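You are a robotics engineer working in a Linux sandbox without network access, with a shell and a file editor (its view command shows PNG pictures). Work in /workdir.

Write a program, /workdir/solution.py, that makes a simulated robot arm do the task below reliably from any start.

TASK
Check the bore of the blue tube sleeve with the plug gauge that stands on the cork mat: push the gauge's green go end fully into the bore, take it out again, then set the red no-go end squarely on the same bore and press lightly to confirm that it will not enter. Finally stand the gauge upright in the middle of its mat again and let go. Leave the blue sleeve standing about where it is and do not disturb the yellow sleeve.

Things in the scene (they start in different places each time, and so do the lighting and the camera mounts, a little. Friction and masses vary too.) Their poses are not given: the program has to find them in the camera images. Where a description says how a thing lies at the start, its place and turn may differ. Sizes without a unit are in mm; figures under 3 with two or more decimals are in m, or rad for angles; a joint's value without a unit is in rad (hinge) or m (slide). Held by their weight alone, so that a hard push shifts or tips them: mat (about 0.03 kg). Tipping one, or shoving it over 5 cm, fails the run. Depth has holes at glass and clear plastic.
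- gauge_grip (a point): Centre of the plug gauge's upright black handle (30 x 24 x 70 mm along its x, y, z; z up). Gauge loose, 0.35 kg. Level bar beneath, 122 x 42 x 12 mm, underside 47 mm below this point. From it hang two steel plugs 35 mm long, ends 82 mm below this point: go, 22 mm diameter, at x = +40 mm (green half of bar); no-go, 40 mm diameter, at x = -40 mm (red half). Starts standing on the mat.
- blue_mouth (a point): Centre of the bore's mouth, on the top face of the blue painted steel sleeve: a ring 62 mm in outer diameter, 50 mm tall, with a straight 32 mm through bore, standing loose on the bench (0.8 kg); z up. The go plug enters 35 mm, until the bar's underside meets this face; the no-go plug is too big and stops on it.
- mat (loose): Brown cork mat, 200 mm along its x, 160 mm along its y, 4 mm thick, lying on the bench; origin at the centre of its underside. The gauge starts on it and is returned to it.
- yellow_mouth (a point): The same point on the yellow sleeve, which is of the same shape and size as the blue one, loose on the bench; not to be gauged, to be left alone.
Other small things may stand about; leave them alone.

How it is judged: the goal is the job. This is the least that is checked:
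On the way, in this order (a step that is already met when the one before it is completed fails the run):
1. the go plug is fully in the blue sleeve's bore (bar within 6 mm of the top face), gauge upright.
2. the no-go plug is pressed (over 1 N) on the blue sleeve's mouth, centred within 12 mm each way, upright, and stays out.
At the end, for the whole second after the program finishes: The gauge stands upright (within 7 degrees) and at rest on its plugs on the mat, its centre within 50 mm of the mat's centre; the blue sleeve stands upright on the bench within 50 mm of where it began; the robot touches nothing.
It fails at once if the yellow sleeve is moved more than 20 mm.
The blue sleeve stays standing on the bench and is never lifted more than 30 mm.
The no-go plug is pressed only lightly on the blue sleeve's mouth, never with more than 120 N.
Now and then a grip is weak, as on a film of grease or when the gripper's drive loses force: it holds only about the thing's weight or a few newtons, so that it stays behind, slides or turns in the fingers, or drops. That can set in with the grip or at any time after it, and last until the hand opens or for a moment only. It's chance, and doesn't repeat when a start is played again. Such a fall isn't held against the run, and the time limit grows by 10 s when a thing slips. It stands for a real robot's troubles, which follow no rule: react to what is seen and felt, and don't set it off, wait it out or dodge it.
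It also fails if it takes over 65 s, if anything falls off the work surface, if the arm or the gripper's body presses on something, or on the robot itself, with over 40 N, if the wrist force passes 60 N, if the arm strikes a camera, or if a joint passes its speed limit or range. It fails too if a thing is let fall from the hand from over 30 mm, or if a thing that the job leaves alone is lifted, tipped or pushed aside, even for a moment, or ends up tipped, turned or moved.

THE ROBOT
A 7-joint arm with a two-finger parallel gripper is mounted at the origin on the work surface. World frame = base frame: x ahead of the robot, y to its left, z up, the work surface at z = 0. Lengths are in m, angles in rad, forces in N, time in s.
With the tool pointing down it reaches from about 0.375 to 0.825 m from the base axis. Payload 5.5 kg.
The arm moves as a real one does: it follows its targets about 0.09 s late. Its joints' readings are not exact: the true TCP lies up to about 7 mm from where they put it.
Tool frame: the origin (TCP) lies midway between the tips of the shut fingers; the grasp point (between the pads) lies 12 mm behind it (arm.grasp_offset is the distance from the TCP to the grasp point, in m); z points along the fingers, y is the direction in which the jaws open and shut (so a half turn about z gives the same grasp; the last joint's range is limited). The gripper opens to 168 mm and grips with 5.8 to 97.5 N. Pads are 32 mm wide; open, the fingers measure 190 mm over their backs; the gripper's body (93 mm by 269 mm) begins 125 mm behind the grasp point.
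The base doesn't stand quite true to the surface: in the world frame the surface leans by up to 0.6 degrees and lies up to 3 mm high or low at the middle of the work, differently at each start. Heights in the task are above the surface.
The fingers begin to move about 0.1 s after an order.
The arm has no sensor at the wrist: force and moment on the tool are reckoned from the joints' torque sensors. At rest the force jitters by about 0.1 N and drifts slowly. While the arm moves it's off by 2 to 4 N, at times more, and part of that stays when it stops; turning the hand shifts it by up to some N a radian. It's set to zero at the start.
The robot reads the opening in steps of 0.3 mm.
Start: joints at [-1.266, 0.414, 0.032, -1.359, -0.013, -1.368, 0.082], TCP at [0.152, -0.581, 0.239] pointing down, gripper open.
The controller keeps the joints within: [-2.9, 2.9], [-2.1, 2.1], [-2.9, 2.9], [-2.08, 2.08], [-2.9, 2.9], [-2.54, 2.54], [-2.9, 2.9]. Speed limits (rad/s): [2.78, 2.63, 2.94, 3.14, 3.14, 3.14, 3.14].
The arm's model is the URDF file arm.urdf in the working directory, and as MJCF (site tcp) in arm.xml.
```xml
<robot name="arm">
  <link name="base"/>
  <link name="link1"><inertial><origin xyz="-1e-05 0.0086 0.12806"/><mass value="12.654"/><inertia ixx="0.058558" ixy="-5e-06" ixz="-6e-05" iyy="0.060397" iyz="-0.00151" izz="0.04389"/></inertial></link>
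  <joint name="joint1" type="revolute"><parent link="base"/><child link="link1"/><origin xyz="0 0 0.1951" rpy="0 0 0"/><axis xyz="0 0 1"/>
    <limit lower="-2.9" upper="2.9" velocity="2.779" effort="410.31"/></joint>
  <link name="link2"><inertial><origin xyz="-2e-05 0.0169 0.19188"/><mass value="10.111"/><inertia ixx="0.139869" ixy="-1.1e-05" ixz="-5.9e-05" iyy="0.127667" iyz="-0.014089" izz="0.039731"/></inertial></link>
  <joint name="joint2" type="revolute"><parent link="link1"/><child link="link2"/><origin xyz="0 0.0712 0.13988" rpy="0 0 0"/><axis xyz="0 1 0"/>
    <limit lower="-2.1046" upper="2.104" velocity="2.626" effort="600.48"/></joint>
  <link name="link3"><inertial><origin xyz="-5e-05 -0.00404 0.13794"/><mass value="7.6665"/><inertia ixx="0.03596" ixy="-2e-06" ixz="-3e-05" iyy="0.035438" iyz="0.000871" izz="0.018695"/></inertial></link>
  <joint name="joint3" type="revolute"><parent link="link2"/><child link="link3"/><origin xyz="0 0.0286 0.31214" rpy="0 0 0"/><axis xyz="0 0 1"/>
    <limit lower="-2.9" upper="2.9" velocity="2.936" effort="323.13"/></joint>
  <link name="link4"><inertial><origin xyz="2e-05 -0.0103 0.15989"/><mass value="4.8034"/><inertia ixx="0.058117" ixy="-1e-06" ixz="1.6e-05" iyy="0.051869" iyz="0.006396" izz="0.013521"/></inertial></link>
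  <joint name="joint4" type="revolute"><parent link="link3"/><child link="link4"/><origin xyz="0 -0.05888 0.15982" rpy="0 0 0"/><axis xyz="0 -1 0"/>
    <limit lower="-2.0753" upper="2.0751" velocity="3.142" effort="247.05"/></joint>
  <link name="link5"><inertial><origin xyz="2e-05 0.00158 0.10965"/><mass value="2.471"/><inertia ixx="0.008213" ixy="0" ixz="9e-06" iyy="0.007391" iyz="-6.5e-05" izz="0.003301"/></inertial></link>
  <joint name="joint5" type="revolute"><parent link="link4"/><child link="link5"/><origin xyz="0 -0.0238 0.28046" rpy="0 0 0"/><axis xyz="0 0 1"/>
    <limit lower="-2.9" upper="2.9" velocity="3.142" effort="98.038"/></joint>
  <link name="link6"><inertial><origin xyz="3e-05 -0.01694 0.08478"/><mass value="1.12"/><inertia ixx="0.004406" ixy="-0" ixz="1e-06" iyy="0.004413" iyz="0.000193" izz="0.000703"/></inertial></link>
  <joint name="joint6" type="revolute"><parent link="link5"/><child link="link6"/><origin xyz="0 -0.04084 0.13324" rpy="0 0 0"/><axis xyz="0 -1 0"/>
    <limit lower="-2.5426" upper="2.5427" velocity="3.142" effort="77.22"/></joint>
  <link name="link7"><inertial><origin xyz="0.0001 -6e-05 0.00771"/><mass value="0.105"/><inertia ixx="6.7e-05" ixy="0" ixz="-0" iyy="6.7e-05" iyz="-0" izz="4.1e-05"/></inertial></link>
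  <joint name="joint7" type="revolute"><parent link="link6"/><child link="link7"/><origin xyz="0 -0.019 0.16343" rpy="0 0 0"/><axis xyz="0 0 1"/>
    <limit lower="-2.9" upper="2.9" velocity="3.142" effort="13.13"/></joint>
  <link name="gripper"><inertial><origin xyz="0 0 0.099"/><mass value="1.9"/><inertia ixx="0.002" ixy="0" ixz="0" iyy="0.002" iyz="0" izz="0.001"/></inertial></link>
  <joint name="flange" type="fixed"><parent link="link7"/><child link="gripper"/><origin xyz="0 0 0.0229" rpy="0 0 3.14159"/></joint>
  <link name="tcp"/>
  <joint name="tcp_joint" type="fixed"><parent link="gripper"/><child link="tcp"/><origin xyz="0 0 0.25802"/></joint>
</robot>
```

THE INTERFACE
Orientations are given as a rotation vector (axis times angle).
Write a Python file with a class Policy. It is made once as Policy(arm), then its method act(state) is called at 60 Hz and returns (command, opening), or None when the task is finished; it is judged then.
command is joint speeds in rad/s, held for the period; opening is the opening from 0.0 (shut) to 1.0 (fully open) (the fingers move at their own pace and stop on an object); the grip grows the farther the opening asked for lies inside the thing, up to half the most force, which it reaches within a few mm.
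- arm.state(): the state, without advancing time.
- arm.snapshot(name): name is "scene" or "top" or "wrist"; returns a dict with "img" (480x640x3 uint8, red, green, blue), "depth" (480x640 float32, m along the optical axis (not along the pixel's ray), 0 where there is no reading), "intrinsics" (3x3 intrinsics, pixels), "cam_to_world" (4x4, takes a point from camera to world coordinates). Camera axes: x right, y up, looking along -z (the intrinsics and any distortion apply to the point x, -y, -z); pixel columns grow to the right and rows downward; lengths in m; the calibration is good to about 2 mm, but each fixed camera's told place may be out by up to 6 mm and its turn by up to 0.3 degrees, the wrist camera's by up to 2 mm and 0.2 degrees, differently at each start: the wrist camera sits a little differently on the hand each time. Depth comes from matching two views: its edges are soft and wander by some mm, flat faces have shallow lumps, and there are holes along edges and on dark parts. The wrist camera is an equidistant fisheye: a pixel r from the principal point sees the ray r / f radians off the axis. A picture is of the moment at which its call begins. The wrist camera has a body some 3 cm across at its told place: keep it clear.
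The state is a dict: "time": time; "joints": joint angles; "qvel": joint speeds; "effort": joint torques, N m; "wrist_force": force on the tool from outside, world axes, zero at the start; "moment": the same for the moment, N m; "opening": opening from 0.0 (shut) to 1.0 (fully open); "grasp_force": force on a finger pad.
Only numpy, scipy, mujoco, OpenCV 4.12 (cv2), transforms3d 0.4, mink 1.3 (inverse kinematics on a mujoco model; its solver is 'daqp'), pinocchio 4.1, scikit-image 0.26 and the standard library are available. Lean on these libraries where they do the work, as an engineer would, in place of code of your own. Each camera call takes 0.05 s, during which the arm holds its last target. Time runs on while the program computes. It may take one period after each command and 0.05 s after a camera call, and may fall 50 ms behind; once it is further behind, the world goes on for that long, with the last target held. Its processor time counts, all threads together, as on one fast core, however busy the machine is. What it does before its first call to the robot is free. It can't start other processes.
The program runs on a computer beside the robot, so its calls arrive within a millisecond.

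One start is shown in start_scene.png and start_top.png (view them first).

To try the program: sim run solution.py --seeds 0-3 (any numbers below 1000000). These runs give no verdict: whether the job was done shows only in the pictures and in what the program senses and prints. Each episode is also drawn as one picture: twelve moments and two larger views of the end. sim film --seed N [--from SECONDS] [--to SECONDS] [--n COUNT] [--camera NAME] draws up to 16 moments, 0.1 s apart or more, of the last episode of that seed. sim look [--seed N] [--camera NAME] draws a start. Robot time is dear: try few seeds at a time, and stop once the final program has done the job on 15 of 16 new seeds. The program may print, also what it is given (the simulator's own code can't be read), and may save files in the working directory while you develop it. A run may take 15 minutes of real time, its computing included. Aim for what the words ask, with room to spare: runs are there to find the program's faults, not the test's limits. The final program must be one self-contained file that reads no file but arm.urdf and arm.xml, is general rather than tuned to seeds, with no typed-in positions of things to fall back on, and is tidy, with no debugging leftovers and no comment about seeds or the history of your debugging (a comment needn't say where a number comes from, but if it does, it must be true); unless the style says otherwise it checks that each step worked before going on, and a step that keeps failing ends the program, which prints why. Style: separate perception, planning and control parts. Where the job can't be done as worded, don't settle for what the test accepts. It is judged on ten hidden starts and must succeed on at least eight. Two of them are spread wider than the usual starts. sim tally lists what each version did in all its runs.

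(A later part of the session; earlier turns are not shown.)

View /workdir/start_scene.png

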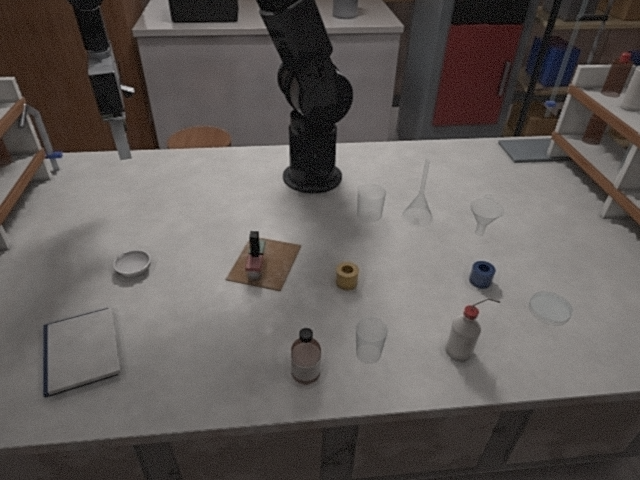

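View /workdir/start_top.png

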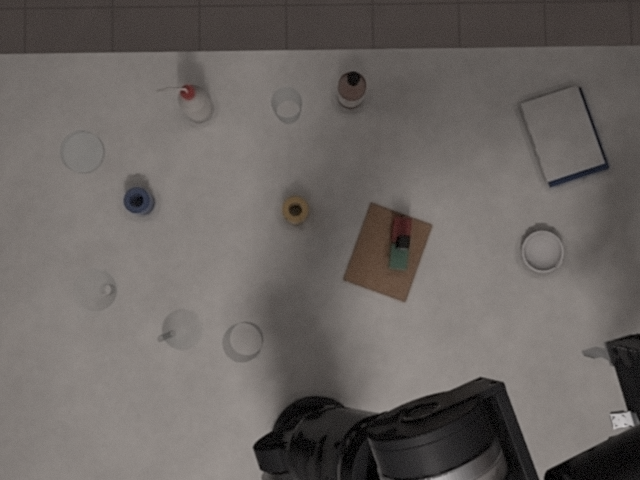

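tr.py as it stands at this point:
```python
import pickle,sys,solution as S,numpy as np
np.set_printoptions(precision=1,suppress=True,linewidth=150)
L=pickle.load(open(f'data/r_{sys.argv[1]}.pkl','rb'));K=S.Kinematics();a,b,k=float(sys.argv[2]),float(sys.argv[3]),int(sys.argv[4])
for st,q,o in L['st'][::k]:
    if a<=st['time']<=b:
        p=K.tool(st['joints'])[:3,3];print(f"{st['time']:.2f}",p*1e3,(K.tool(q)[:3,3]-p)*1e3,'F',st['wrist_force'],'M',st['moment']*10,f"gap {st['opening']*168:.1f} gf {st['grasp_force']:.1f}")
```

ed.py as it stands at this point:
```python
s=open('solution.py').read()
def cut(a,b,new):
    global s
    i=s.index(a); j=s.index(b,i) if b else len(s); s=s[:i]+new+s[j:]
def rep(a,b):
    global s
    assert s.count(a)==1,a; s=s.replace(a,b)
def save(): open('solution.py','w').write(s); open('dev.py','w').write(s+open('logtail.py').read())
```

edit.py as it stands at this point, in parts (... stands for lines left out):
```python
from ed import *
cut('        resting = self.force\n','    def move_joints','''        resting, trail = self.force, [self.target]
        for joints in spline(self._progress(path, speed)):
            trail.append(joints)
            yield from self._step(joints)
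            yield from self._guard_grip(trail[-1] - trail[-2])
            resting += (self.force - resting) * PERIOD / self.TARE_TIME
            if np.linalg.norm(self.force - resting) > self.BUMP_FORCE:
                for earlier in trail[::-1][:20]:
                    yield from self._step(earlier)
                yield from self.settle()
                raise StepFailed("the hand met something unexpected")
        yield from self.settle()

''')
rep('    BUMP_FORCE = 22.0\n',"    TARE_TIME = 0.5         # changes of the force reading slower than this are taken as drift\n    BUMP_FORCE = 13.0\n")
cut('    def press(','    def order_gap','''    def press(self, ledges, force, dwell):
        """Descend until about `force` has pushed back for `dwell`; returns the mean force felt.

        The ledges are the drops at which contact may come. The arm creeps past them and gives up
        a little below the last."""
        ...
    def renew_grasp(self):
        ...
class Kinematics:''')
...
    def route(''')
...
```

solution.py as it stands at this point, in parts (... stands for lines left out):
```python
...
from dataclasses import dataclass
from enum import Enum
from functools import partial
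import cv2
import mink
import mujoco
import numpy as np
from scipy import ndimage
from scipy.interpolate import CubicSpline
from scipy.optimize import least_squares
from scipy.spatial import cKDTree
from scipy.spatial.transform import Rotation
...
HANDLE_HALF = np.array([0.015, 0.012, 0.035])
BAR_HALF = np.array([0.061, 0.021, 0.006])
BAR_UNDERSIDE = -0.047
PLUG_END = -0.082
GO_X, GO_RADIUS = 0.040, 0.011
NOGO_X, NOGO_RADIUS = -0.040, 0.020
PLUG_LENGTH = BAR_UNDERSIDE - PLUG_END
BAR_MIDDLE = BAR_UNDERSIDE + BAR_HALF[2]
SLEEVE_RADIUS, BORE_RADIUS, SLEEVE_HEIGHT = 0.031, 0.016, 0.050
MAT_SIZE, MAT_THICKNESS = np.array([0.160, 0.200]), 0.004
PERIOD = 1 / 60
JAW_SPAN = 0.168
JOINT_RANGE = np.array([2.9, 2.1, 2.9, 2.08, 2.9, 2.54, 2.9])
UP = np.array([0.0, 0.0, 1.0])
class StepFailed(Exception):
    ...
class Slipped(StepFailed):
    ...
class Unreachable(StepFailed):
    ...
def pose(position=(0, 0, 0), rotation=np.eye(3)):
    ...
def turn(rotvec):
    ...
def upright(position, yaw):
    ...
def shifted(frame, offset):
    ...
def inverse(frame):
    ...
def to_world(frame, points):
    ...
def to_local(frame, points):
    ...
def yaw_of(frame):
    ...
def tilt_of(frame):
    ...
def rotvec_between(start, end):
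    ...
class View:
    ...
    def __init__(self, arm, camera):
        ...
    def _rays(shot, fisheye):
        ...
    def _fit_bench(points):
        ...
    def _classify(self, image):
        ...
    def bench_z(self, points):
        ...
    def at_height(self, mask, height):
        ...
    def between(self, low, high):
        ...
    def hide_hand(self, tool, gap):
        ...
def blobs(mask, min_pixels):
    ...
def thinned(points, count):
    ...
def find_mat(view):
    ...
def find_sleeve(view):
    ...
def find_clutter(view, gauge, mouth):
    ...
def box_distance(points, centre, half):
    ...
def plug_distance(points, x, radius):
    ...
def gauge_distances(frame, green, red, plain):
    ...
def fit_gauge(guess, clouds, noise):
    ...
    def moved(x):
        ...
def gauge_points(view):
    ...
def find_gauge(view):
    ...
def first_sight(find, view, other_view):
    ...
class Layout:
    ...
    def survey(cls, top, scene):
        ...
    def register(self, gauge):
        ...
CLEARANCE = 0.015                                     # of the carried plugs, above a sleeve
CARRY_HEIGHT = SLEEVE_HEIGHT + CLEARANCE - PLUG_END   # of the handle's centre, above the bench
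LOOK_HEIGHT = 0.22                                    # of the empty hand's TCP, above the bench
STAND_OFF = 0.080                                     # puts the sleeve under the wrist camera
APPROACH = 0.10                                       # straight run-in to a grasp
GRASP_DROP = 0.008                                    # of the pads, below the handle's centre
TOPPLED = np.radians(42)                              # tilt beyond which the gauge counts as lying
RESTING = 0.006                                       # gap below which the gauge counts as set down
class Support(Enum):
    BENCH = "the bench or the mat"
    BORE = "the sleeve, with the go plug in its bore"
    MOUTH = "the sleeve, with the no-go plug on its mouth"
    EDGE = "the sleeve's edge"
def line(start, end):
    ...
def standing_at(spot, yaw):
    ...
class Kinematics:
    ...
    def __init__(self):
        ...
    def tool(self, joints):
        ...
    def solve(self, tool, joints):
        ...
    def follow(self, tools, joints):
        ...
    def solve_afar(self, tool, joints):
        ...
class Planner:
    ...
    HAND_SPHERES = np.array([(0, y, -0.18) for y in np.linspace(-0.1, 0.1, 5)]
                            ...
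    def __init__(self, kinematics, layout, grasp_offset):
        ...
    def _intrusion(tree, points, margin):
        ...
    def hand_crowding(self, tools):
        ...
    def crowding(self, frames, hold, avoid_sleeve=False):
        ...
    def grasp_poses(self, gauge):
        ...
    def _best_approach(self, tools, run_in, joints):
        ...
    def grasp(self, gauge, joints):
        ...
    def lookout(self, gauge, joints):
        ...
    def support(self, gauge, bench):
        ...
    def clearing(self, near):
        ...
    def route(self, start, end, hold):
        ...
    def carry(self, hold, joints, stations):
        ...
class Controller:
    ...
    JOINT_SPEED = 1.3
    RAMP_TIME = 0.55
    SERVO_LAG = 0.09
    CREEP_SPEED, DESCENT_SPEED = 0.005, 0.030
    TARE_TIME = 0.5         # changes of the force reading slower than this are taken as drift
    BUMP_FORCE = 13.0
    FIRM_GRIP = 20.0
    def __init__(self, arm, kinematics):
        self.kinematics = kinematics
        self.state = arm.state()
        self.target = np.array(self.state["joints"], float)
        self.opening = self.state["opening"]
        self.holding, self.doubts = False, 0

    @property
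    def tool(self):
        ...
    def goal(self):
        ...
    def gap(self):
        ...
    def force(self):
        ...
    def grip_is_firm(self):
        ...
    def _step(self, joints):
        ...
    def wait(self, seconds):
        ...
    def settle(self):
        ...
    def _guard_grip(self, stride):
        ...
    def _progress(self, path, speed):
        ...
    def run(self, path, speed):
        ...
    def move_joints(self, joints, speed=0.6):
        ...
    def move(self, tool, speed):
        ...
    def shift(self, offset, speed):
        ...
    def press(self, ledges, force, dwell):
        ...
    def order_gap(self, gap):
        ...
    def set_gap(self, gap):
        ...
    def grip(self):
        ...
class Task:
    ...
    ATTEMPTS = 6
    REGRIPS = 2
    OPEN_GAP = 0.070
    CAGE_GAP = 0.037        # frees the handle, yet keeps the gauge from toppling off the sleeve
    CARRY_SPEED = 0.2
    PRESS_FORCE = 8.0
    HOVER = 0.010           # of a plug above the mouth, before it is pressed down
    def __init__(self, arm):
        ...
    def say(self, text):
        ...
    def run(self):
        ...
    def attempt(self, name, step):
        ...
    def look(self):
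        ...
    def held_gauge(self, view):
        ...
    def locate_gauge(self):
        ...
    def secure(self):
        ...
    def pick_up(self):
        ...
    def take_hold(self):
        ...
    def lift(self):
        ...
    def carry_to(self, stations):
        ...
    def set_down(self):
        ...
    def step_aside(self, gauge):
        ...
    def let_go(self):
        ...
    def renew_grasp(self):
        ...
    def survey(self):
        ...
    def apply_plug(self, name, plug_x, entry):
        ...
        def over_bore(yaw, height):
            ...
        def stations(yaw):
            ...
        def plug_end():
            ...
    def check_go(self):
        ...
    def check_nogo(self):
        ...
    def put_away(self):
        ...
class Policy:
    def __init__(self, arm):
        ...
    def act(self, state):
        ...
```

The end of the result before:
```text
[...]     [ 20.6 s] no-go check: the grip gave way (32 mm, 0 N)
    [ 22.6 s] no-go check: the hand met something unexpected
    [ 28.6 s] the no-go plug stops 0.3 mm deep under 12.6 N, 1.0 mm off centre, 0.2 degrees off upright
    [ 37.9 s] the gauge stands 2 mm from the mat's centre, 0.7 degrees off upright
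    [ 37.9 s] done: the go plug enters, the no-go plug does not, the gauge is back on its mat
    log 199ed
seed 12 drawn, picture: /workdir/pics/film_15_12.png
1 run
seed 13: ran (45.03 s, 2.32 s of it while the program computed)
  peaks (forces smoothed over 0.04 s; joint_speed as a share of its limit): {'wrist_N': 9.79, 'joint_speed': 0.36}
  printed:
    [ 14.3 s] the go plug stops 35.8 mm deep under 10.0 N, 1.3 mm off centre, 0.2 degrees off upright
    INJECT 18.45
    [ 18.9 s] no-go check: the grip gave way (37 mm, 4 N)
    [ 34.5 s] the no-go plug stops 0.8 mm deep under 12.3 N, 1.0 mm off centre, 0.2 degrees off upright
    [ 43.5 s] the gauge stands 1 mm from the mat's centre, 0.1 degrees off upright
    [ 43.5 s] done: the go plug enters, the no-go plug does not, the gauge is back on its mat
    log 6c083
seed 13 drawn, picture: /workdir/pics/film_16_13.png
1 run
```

```bash
cd /workdir; python3 show.py 199ed 10 11 12 13 14 15 16 17; python3 tr.py 199ed 20.1 24 6; cp pics/m.png pics/m2.png; python3 show.py 6c083 9 10 11 12 13 14 15 16
```

View /workdir/pics/m.png

```text
10 19.7 hold [ -0.6  -0.8 -18.6] rot [-0.3  0.  -0.1] world [414.7 179.  147.3] tilt 0.1 gf 48.7 gap 29.8
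11 20.8 hold [ -0.4  -1.1 -14.5] rot [-0.2  1.7  0.2] world [414.6 179.2 135.6] tilt 1.8 gf 0.4 gap 32.1
12 21.5 hold [ -0.3  -1.3 -14.9] rot [-0.2  0.8  0.1] world [414.4 179.2 135.9] tilt 0.9 gf 48.2 gap 30.0
13 23.8 hold [ -0.2  -0.2 -14.9] rot [-0.1  0.7  0.1] world [415.4 179.3 151.9] tilt 0.9 mouth [452.7 183.8  54.8] h 49.9 gf 48.2 gap 30.0
14 25.2 hold [ -0.2  -1.  -14.8] rot [-0.   0.8  0. ] world [417.9  98.9 153.4] tilt 0.2 mouth [454.5 180.   55. ] h 49.8 gf 48.2 gap 30.0
15 26.6 hold [ -0.2  -0.6 -14.9] rot [-0.1  0.8  0.3] world [415.  178.7 147.3] tilt 0.1 mouth [452.4 183.4  54.8] h 49.9 gf 48.2 gap 30.0
16 28.6 hold [ -0.3  -0.6 -14.9] rot [-0.1  0.9  0.2] world [415.4 178.7 136.6] tilt 0.2 gf 48.3 gap 30.0
17 29.6 hold [ -0.2  -1.1 -14.9] rot [-0.1  0.8 -0.2] world [414.7 178.8 151.8] tilt 0.1 mouth [451.8 184.3  54.8] h 49.9 gf 48.2 gap 30.0
20.12 [417.8 181.9 126.9] [-2.7 -2.6 -4.2] F [ 1.4  2.3 -2.3] M [-2.2  3.7 -3.9] gap 29.8 gf 48.7
20.22 [417.7 181.6 124.4] [-2.6 -2.2 -2.9] F [ 2.5  2.4 -2.3] M [-3.7  6.7 -5.3] gap 29.8 gf 48.7
20.32 [416.6 180.  122.3] [-1.5 -0.7 -1.5] F [2.2 1.6 0.6] M [-3.9  7.5 -5. ] gap 30.8 gf 0.0
20.42 [416.3 179.5 121.5] [-1.2 -0.2 -0.8] F [1.6 1.9 1.2] M [-3.   8.6 -4.6] gap 31.8 gf 0.3
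20.52 [416.3 179.5 121.4] [-1.1 -0.1 -0.7] F [1.9 2.  1.4] M [-3.4  8.6 -4.9] gap 32.1 gf 0.3
20.62 [416.  179.6 121.2] [-0.8 -0.2 -0.6] F [1.7 2.3 0.9] M [-4.2  7.5 -5.3] gap 32.1 gf 0.3
20.72 [415.8 179.5 121.1] [-0.6 -0.2 -0.5] F [1.4 2.4 0.9] M [-4.5  7.3 -5.4] gap 32.1 gf 0.3
20.94 [415.8 179.5 121.1] [-0.7 -0.1 -0.5] F [-1.3  2.5 20. ] M [-4.4 10.4 -5.1] gap 30.0 gf 48.1
21.04 [415.8 179.5 121.1] [-0.7 -0.1 -0.4] F [ 1.7  1.8 -0.7] M [-4.4  5.5 -4.9] gap 32.6 gf 0.2
21.14 [415.7 179.5 121. ] [-0.6 -0.1 -0.4] F [ 1.7  1.9 -0.2] M [-3.8  5.2 -4.5] gap 36.4 gf 0.1
21.24 [415.7 179.4 121. ] [-0.6 -0.1 -0.4] F [1.2 1.6 0.3] M [-4.4  6.2 -4.6] gap 32.1 gf 0.2
21.34 [415.8 179.5 121.1] [-0.6 -0.1 -0.4] F [-0.4  1.6 15.3] M [-5.5  8.5 -5.2] gap 30.0 gf 48.2
21.44 [415.8 179.5 121.1] [-0.6 -0.1 -0.4] F [-0.3  1.6 15.4] M [-5.7  8.5 -5.3] gap 30.0 gf 48.3
21.67 [415.8 179.5 121.1] [-0.6 -0.1 -0.2] F [-0.2  1.7 15.5] M [-5.5  8.4 -5.1] gap 30.0 gf 48.2
21.77 [415.8 179.5 121.1] [-0.6 -0.1  0.9] F [-0.3  1.8 15.4] M [-5.2  8.7 -5.2] gap 30.0 gf 48.2
21.87 [415.7 179.5 121.1] [-0.6 -0.1  3.3] F [ 1.8  2.6 11.9] M [-2.6  1.8 -4.8] gap 30.0 gf 48.3
21.97 [415.  179.1 121.5] [0.2 0.2 3.4] F [ 2.5  2.4 -3.3] M [-4.5  5.4 -5.4] gap 30.0 gf 48.2
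22.07 [414.2 178.8 122.4] [ 0.9  0.6 -0.2] F [ 1.1  1.9 -2.6] M [-5.1  6.3 -5.1] gap 30.0 gf 48.2
22.17 [414.2 178.8 122.4] [ 0.9  0.6 -1.5] F [ 1.8  2.2 -2.6] M [-4.8  5.5 -5.4] gap 30.0 gf 48.2
22.27 [415.5 179.5 122.4] [-0.4 -0.1 -1.7] F [ 1.7  2.3 -2.6] M [-4.8  3.5 -5. ] gap 30.0 gf 48.2
22.37 [415.8 180.2 122.2] [-0.7 -0.9 -1.6] F [ 1.   2.7 -3.1] M [-4.8  2.6 -4.7] gap 30.0 gf 48.2
22.47 [415.4 180.5 121.9] [-0.3 -1.1 -1.2] F [ 1.3  2.3 -3.2] M [-4.7  3.5 -4.9] gap 30.0 gf 48.2
22.57 [415.4 180.3 121.7] [-0.3 -0.9 -1. ] F [ 1.7  1.6 -3.2] M [-3.5  3.4 -3.8] gap 30.0 gf 48.2
22.67 [415.4 180.1 121.6] [-0.3 -0.7 -1. ] F [ 1.6  1.7 -3.6] M [-3.7  2.9 -4. ] gap 30.0 gf 48.2
22.77 [415.5 180.  121.6] [-0.3 -0.6 -0.9] F [ 1.4  1.5 -3.4] M [-3.6  2.8 -3.6] gap 30.0 gf 48.2
22.87 [415.6 179.8 121.6] [-0.5 -0.4 -0.9] F [ 1.5  1.7 -3.4] M [-4.   2.5 -3.8] gap 30.0 gf 48.2
22.97 [415.6 179.7 121.6] [-0.5 -0.4 -0.3] F [ 1.2  1.5 -3.4] M [-3.6  2.5 -3.6] gap 30.0 gf 48.2
23.07 [415.6 179.7 121.6] [-0.5 -0.3  1.4] F [ 1.2  1.6 -3.4] M [-3.4  2.5 -3.5] gap 30.0 gf 48.2
23.17 [415.4 179.5 121.6] [-0.3 -0.2  4.5] F [ 1.7  1.7 -4.1] M [-2.5  1.5 -3.1] gap 30.0 gf 48.2
23.27 [414.  178.6 123.2] [1.1 0.7 6.6] F [ 1.3  1.  -4.4] M [-2.6  3.9 -3. ] gap 30.0 gf 48.2
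23.37 [415.1 178.4 127.7] [0.  0.9 5.5] F [ 0.9  1.  -3. ] M [-1.3  2.  -2. ] gap 30.0 gf 48.2
23.47 [416.2 178.4 132.7] [-1.1  1.   2.8] F [ 1.   0.2 -3.2] M [-0.6  0.9 -0.8] gap 30.0 gf 48.2
23.57 [416.3 178.9 135.9] [-1.1  0.4  0.6] F [ 1.4  0.7 -3.2] M [-1.5  1.8 -1.8] gap 30.0 gf 48.2
23.67 [415.9 179.4 137. ] [-0.8 -0.  -0.4] F [ 1.6  1.2 -3.6] M [-2.7  2.1 -3.1] gap 30.0 gf 48.2
23.77 [415.6 179.5 137.1] [-0.5 -0.1 -0.5] F [ 1.9  1.1 -4.1] M [-2.7  2.8 -3.2] gap 30.0 gf 48.2
9 17.6 hold [ -0.9   0.6 -18.5] rot [-0.1 -0.1 -0.2] world [442.8 -12.7 153.2] tilt 0.2 mouth [530.6 -21.   55. ] h 49.5 gf 48.7 gap 29.8
10 19.1 hold [  4.9 -22.4  -7.3] rot [ 5.4 18.5 -8.6] world [509.2  38.3 135.9] tilt 19.3 mouth [532.  -19.3  54.3] h 49.5 gf 0.2 gap 89.9
11 21.5 hold [ 1.2  9.5 20.8] rot [ 1.9 18.6 -0.5] world [449.9  -8.3 124.8] tilt 18.8 mouth [530.5 -20.7  55. ] h 49.5 gf 46.1 gap 31.6
12 24.6 hold [ 1.   9.9 20.7] rot [ 2.2 18.3 -0. ] world [450.1  -8.9  97.3] tilt 18.6 mouth [530.4 -20.7  54.8] h 49.5 gf 46.2 gap 31.6
13 26.1 hold [ -0.5  -1.3 137.5] rot [-0.3 -0.3  0.1] world [443.6   0.8  87.4] tilt 0.3 mouth [530.7 -20.7  55.4] h 49.5 gf 0.0 gap 69.9
14 29.0 hold [ -1.    0.6 -18.4] rot [ 0.2 -0.  -0.6] world [443.4   0.1  86.5] tilt 0.2 mouth [530.  -20.8  54.5] h 49.7 gf 48.7 gap 29.8
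15 30.3 hold [ -1.    0.7 -18.4] rot [ 0.   0.  -0.7] world [443.    0.2 152. ] tilt 0.3 mouth [530.5 -20.8  55. ] h 49.5 gf 48.7 gap 29.8
16 31.0 hold [ -1.    0.7 -18.4] rot [-0.  -0.  -0.7] world [442.6 -12.  152.4] tilt 0.2 mouth [530.5 -21.2  55. ] h 49.4 gf 48.7 gap 29.8
```

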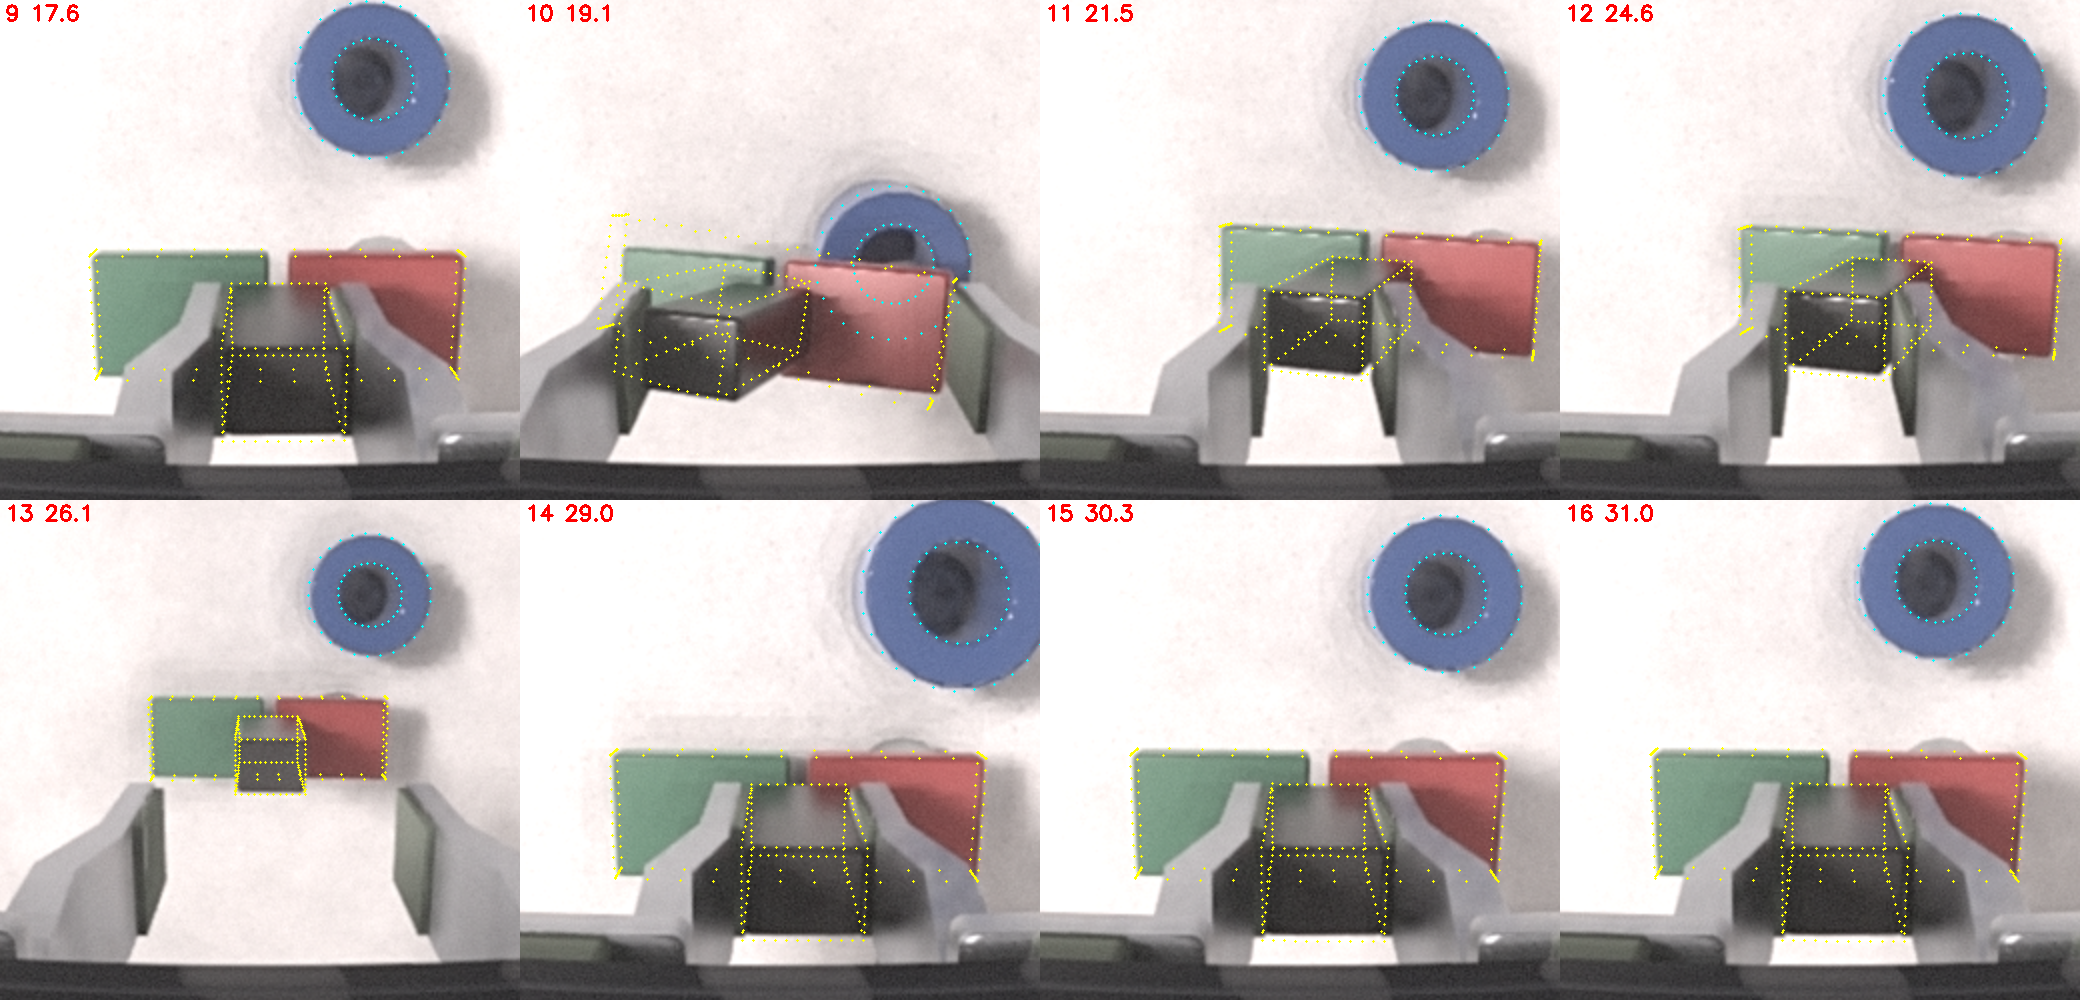

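```bash
cd /workdir; cat > edit.py <<'E'
from ed import *
rep('''        resting, trail = self.force, [self.target]
''','''        resting, trail = self.free_force.copy(), [self.target]
        limit = max(self.BUMP_FORCE, np.linalg.norm(self.force - resting) + 5.0)    # may start pressed
''')
rep('resting) > self.BUMP_FORCE:','resting) > limit:')
rep('''something unexpected")
        yield from self.settle()
''','''something unexpected")
        yield from self.settle()
        self.free_force = self.force
''')
rep('''        self.holding, self.doubts = False, 0
''','''        self.holding, self.doubts = False, 0
        self.free_force = self.force    # the reading when the hand last touched nothing
''')
save()
for n,sg in (('F',1),('G',-1)):
    open(f'i{n}.py','w').write(open('dev.py').read()+f'''
_ng = Task.check_nogo
def _topple(s):
    if not getattr(s,'did',0):
        s.did=1; c=s.control
        yield from s.secure()
        yield from s.carry_to(partial(standing_at, np.r_[s.planner.clearing(c.tool[:2,3]), s.bench]))
        yield from c.move(shifted(c.goal @ pose(rotation=turn([0,{sg}*0.7,0])), -0.03*UP), 0.2)
        yield from c.set_gap(0.07); yield from c.wait(0.5)
        raise Slipped('INJECTED topple')
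    yield from _ng(s)
Task.check_nogo=_topple
''')
E
python3 edit.py; for x in F:14 G:15; do sim run i${x%:*}.py --seeds ${x#*:}; done
```

```text
seed 14: ran (35.33 s, 1.73 s of it while the program computed)
  peaks (forces smoothed over 0.04 s; joint_speed as a share of its limit): {'wrist_N': 11.41, 'joint_speed': 0.41}
  printed:
    [ 14.3 s] the go plug stops 35.0 mm deep under 9.6 N, 1.0 mm off centre, 0.3 degrees off upright
    [ 18.2 s] no-go check: a pose is out of the arm's reach
    [ 24.5 s] the no-go plug stops 0.2 mm deep under 9.8 N, 0.4 mm off centre, 0.1 degrees off upright
    [ 33.8 s] the gauge stands 0 mm from the mat's centre, 0.2 degrees off upright
    [ 33.8 s] done: the go plug enters, the no-go plug does not, the gauge is back on its mat
    log b1c99
seed 14 drawn, picture: /workdir/pics/film_17_14.png
1 run
seed 15: ran (56.81 s, 2.67 s of it while the program computed)
  peaks (forces smoothed over 0.04 s; joint_speed as a share of its limit): {'wrist_N': 20.07, 'joint_speed': 0.41}
  printed:
    [ 15.4 s] the go plug stops 32.7 mm deep under 15.0 N, 0.8 mm off centre, 0.1 degrees off upright
    [ 21.3 s] no-go check: INJECTED topple
    [ 47.0 s] the no-go plug stops -0.9 mm deep under 11.0 N, 0.6 mm off centre, 0.1 degrees off upright
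    [ 55.1 s] the gauge stands 1 mm from the mat's centre, 0.9 degrees off upright
    [ 55.1 s] done: the go plug enters, the no-go plug does not, the gauge is back on its mat
    log 02304
seed 15 drawn, picture: /workdir/pics/film_18_15.png
1 run
```

```bash
cd /workdir; python3 show.py 02304 2 3 4 5 6 7 8 9 10 11 12 13 14 15 16 17; python3 tr.py 02304 11 15.6 6; python3 - <<'E'
import pickle,numpy as np
L=pickle.load(open('data/r_02304.pkl','rb'))
F=np.array([s['wrist_force'] for s,_,_ in L['st']]);t=np.array([s['time'] for s,_,_ in L['st']])
n=np.linalg.norm(F[30:]-F[:-30],axis=1);print([(round(a,1),round(b)) for a,b in zip(t[30:],n) if b>10][::6])
E
```

View /workdir/pics/m.png

View /workdir/pics/film_18_15.png

```text
2 1.9 hold [ -0.4 -10.5 132.6] rot [ 0.1 -0.8  0.5] world [ 515.5 -238.    86.4] tilt 0.8 gf 0.0 gap 167.9
3 4.8 hold [  0.2  -1.1 -18.6] rot [ 0.4 -0.  -0.1] world [ 516.9 -238.3   85.9] tilt 0.9 gf 48.7 gap 29.8
4 6.1 hold [  0.3  -1.9 -18.6] rot [0.7 0.  0. ] world [ 517.7 -237.2  147.7] tilt 1.0 gf 48.7 gap 29.8
5 9.5 hold [  0.5  -2.5 -18.6] rot [ 0.4  0.  -0.3] world [444.9 100.4 146.7] tilt 0.1 mouth [458.2  10.9  51.1] h 49.8 gf 48.7 gap 29.8
6 11.0 hold [  0.6  -1.9 -18.6] rot [ 0.6  0.  -0.1] world [419.7  22.1 143.6] tilt 0.2 gf 48.7 gap 29.8
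7 15.4 hold [  0.5  -2.1 -18.6] rot [ 0.5 -0.  -0.1] world [420.1  22.4 100.4] tilt 0.1 mouth [458.2   9.2  51.7] h 50.0 gf 48.7 gap 29.8
8 17.2 hold [  0.5  -2.2 -18.7] rot [ 0.4 -0.  -0.3] world [419.8  22.2 148.9] tilt 0.1 gf 48.7 gap 29.8
9 21.5 hold [67.  -9.5 29.5] rot [42.4 -2.5 -1.6] world [ 491.  -185.    31.4] tilt 82.1 gf 0.0 gap 69.9
10 22.8 hold [146.5  -8.1 126.4] rot [42.4 -2.6 -1.5] world [ 490.3 -183.9   31.7] tilt 82.0 mouth [457.8   1.7  51.4] h 49.2 gf 0.0 gap 69.9
11 26.1 hold [ 3.8 -1.7 -7.2] rot [45.3  0.7 -0.6] world [ 492.1 -185.5   31.1] tilt 82.2 gf 48.5 gap 29.8
12 27.9 hold [ 3.6 -3.5 -7.2] rot [45.3  0.6  0. ] world [ 493.7 -185.5  148.9] tilt 82.2 gf 48.5 gap 29.8
13 30.3 hold [ 3.6 -2.  -7.2] rot [45.6  1.2 -1.3] world [ 493.6 -177.2  145.4] tilt 0.4 gf 48.5 gap 29.8
14 33.4 hold [ 3.6 -1.5 -7.2] rot [45.7  1.1 -1.3] world [ 492.9 -177.6   83.2] tilt 0.4 gf 48.5 gap 29.8
15 35.1 the gauge is not in view gf 0.0 gap 69.9
11.21 [418.1  23.  124.9] [-0.6  0.1 -1.6] F [-0.5 -0.3 -3.1] M [ 0.2 -0.2 -0.5] gap 29.8 gf 48.7
11.31 [418.5  23.1 124.4] [-1.   0.  -3.6] F [-0.1 -0.8 -2.9] M [ 0.5 -1.  -0.6] gap 29.8 gf 48.7
11.41 [418.7  23.  122.8] [-1.2  0.1 -4.2] F [ 0.1 -1.  -3.4] M [ 1.7 -0.9 -0.6] gap 29.8 gf 48.7
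11.51 [418.1  22.6 120.3] [-0.7  0.5 -3. ] F [ 0.3 -1.6 -2.8] M [ 0.4 -0.2 -0. ] gap 29.8 gf 48.7
11.61 [417.9  22.8 118.3] [-0.4  0.2 -1.7] F [-0.  -0.8 -2.6] M [-0.3 -1.1 -0.6] gap 29.8 gf 48.7
11.71 [417.9  23.  117.1] [-0.4  0.1 -1. ] F [ 0.1 -1.  -2.7] M [ 0.2 -1.  -0.6] gap 29.8 gf 48.7
11.81 [418.   23.  116.6] [-0.5  0.1 -1. ] F [ 0.4 -1.4 -2.6] M [ 0.3 -0.6 -0.1] gap 29.8 gf 48.7
11.91 [418.   23.  116.2] [-0.5  0.1 -1. ] F [ 0.4 -1.3 -2.3] M [ 0.3 -0.6 -0. ] gap 29.8 gf 48.7
12.01 [418.   23.1 115.7] [-0.5  0.  -1. ] F [ 0.3 -1.4 -2.4] M [ 0.2 -0.9 -0.4] gap 29.8 gf 48.7
12.11 [417.9  23.1 115.2] [-0.5 -0.  -0.9] F [-0.3 -1.6 -2.3] M [ 0.3 -1.6 -1. ] gap 29.8 gf 48.7
12.21 [417.9  23.1 114.7] [-0.5 -0.  -0.8] F [-0.1 -1.7 -2. ] M [ 0.  -1.6 -1. ] gap 29.8 gf 48.7
12.31 [417.9  23.1 114.2] [-0.4 -0.  -0.8] F [-0.  -1.7 -2. ] M [ 0.  -1.3 -0.8] gap 29.8 gf 48.7
12.41 [417.9  23.1 113.8] [-0.4 -0.  -0.8] F [ 0.1 -1.3 -1.9] M [-0.9 -1.3 -0.4] gap 29.8 gf 48.7
12.51 [417.9  23.1 113.3] [-0.4 -0.  -0.8] F [-0.1 -1.5 -1.7] M [-0.7 -1.4 -0.6] gap 29.8 gf 48.7
12.61 [417.9  23.1 112.9] [-0.4 -0.  -0.8] F [-0.  -1.5 -1.6] M [-0.8 -1.5 -0.7] gap 29.8 gf 48.7
12.71 [417.9  23.1 112.5] [-0.4 -0.  -0.8] F [ 0.2 -1.9 -1.8] M [-0.1 -1.2 -0.7] gap 29.8 gf 48.7
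12.81 [417.9  23.1 112.1] [-0.4 -0.  -0.8] F [ 0.3 -1.6 -2.1] M [ 0.2 -0.8 -0.3] gap 29.8 gf 48.7
12.91 [417.9  23.1 111.7] [-0.5 -0.  -1.1] F [ 0.4 -1.6 -1.7] M [-0.4 -1.  -0.2] gap 29.8 gf 48.7
13.01 [418.   23.1 110.9] [-0.5 -0.  -1.6] F [ 0.3 -1.6 -1.7] M [-0.3 -1.1 -0.2] gap 29.8 gf 48.7
13.11 [418.   23.1 109.7] [-0.6 -0.1 -2.3] F [ 0.4 -1.6 -1.5] M [-0.7 -0.9 -0. ] gap 29.8 gf 48.7
13.21 [418.1  23.1 107.8] [-0.6 -0.1 -3.3] F [ 0.7 -1.9 -1.3] M [-0.1 -0.6  0.1] gap 29.8 gf 48.7
13.31 [418.   23.1 104.9] [-0.5 -0.1 -3.4] F [ 0.6 -2.1 -2.4] M [ 1.2 -0.3 -0.1] gap 29.8 gf 48.7
13.41 [417.8  23.1 101.7] [-0.3 -0.  -3.2] F [-0.1 -1.2 -2.4] M [-0.1 -1.1 -0.7] gap 29.8 gf 48.7
13.51 [417.8  23.1  98.6] [-0.3  0.  -3.1] F [ 0.6 -0.1 -2.8] M [-0.7 -0.4  0.7] gap 29.8 gf 48.7
13.61 [418.   23.   95.7] [-0.5  0.  -3.2] F [-0.4 -0.8 -2.4] M [-0.5 -1.5 -0.8] gap 29.8 gf 48.7
13.71 [418.3  23.1  92.7] [-0.9 -0.  -3.2] F [-1.1 -1.1 -2.9] M [ 0.5 -2.4 -2.4] gap 29.8 gf 48.7
13.81 [418.6  22.5  89.8] [-1.1  0.6 -3.3] F [-0.1 -1.1 -3.1] M [ 1.4 -1.2 -0.8] gap 29.8 gf 48.7
13.91 [418.4  22.1  86.9] [-0.9  1.  -2.8] F [-0.6 -0.8 -3.4] M [ 0.8 -1.5 -1.2] gap 29.8 gf 48.7
14.01 [417.9  22.3  84.3] [-0.4  0.8 -1.7] F [-0.3 -0.7 -3.8] M [ 1.1 -0.7 -0.6] gap 29.8 gf 48.7
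14.11 [417.8  22.8  82.7] [-0.3  0.3 -1. ] F [-0.9 -0.6 -3.8] M [ 1.1 -1.7 -1.4] gap 29.8 gf 48.7
14.21 [417.9  23.2  82. ] [-0.5 -0.1 -0.8] F [-1.  -0.8 -4. ] M [ 1.7 -1.8 -1.9] gap 29.8 gf 48.7
14.31 [418.   23.3  81.6] [-0.6 -0.1 -0.9] F [-1.1 -0.9 -3.7] M [ 1.5 -2.  -1.9] gap 29.8 gf 48.7
14.41 [418.1  23.2  81.2] [-0.7 -0.1 -1. ] F [-0.7 -0.8 -3.6] M [ 1.3 -1.5 -1.3] gap 29.8 gf 48.7
14.51 [418.1  23.1  80.7] [-0.6 -0.  -1. ] F [-0.5 -0.6 -3.5] M [ 0.9 -1.4 -1.1] gap 29.8 gf 48.7
14.61 [417.9  23.1  80.2] [-0.5  0.1 -0.7] F [-2.9  0.1 10. ] M [ 1.7 -0.8 -0.8] gap 29.8 gf 48.8
14.71 [417.9  23.   80.1] [-0.4  0.2  0.2] F [-3.4  1.5 18. ] M [ 6.4 -2.5 -0.5] gap 29.8 gf 48.8
14.81 [417.9  23.   80.1] [-0.4  0.2  1. ] F [-3.3  1.5 17.9] M [ 6.4 -2.6 -0.4] gap 29.8 gf 48.8
14.91 [418.   23.1  80.1] [-0.5 -0.   1.9] F [-5.6 -2.8 18.4] M [-5.9  2.2 -2.2] gap 29.8 gf 48.8
15.01 [418.5  23.8  80.4] [-1.1 -0.7  1.6] F [-0.7 -0.9 -2.6] M [ 0.8 -2.1 -1.4] gap 29.8 gf 48.7
15.11 [418.6  24.4  80.6] [-1.2 -1.2  1. ] F [-0.5 -0.2 -3.6] M [ 1.6 -1.  -1. ] gap 29.8 gf 48.7
15.21 [418.1  23.9  80.8] [-0.7 -0.7  0.9] F [-0.6 -0.6 -3.9] M [ 1.1 -1.2 -1.2] gap 29.8 gf 48.7
15.31 [418.1  23.6  81.2] [-0.6 -0.4  0.4] F [-0.6 -0.5 -3.7] M [ 1.  -1.2 -1.1] gap 29.8 gf 48.7
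15.41 [418.1  23.4  81.7] [-0.7 -0.3 -0. ] F [-0.2 -0.4 -3.6] M [ 0.8 -0.8 -0.5] gap 29.8 gf 48.7
[(np.float64(4.6), 10), (np.float64(14.7), 23), (np.float64(14.8), 22), (np.float64(14.9), 25), (np.float64(15.1), 18), (np.float64(15.2), 22), (np.float64(15.3), 22), (np.float64(15.4), 19), (np.float64(33.4), 10), (np.float64(33.6), 10), (np.float64(46.5), 11), (np.float64(46.6), 11), (np.float64(46.7), 11), (np.float64(46.8), 11), (np.float64(47.5), 12), (np.float64(47.6), 11), (np.float64(47.7), 11), (np.float64(47.8), 11), (np.float64(53.2), 11), (np.float64(53.3), 12), (np.float64(53.6), 12)]
```

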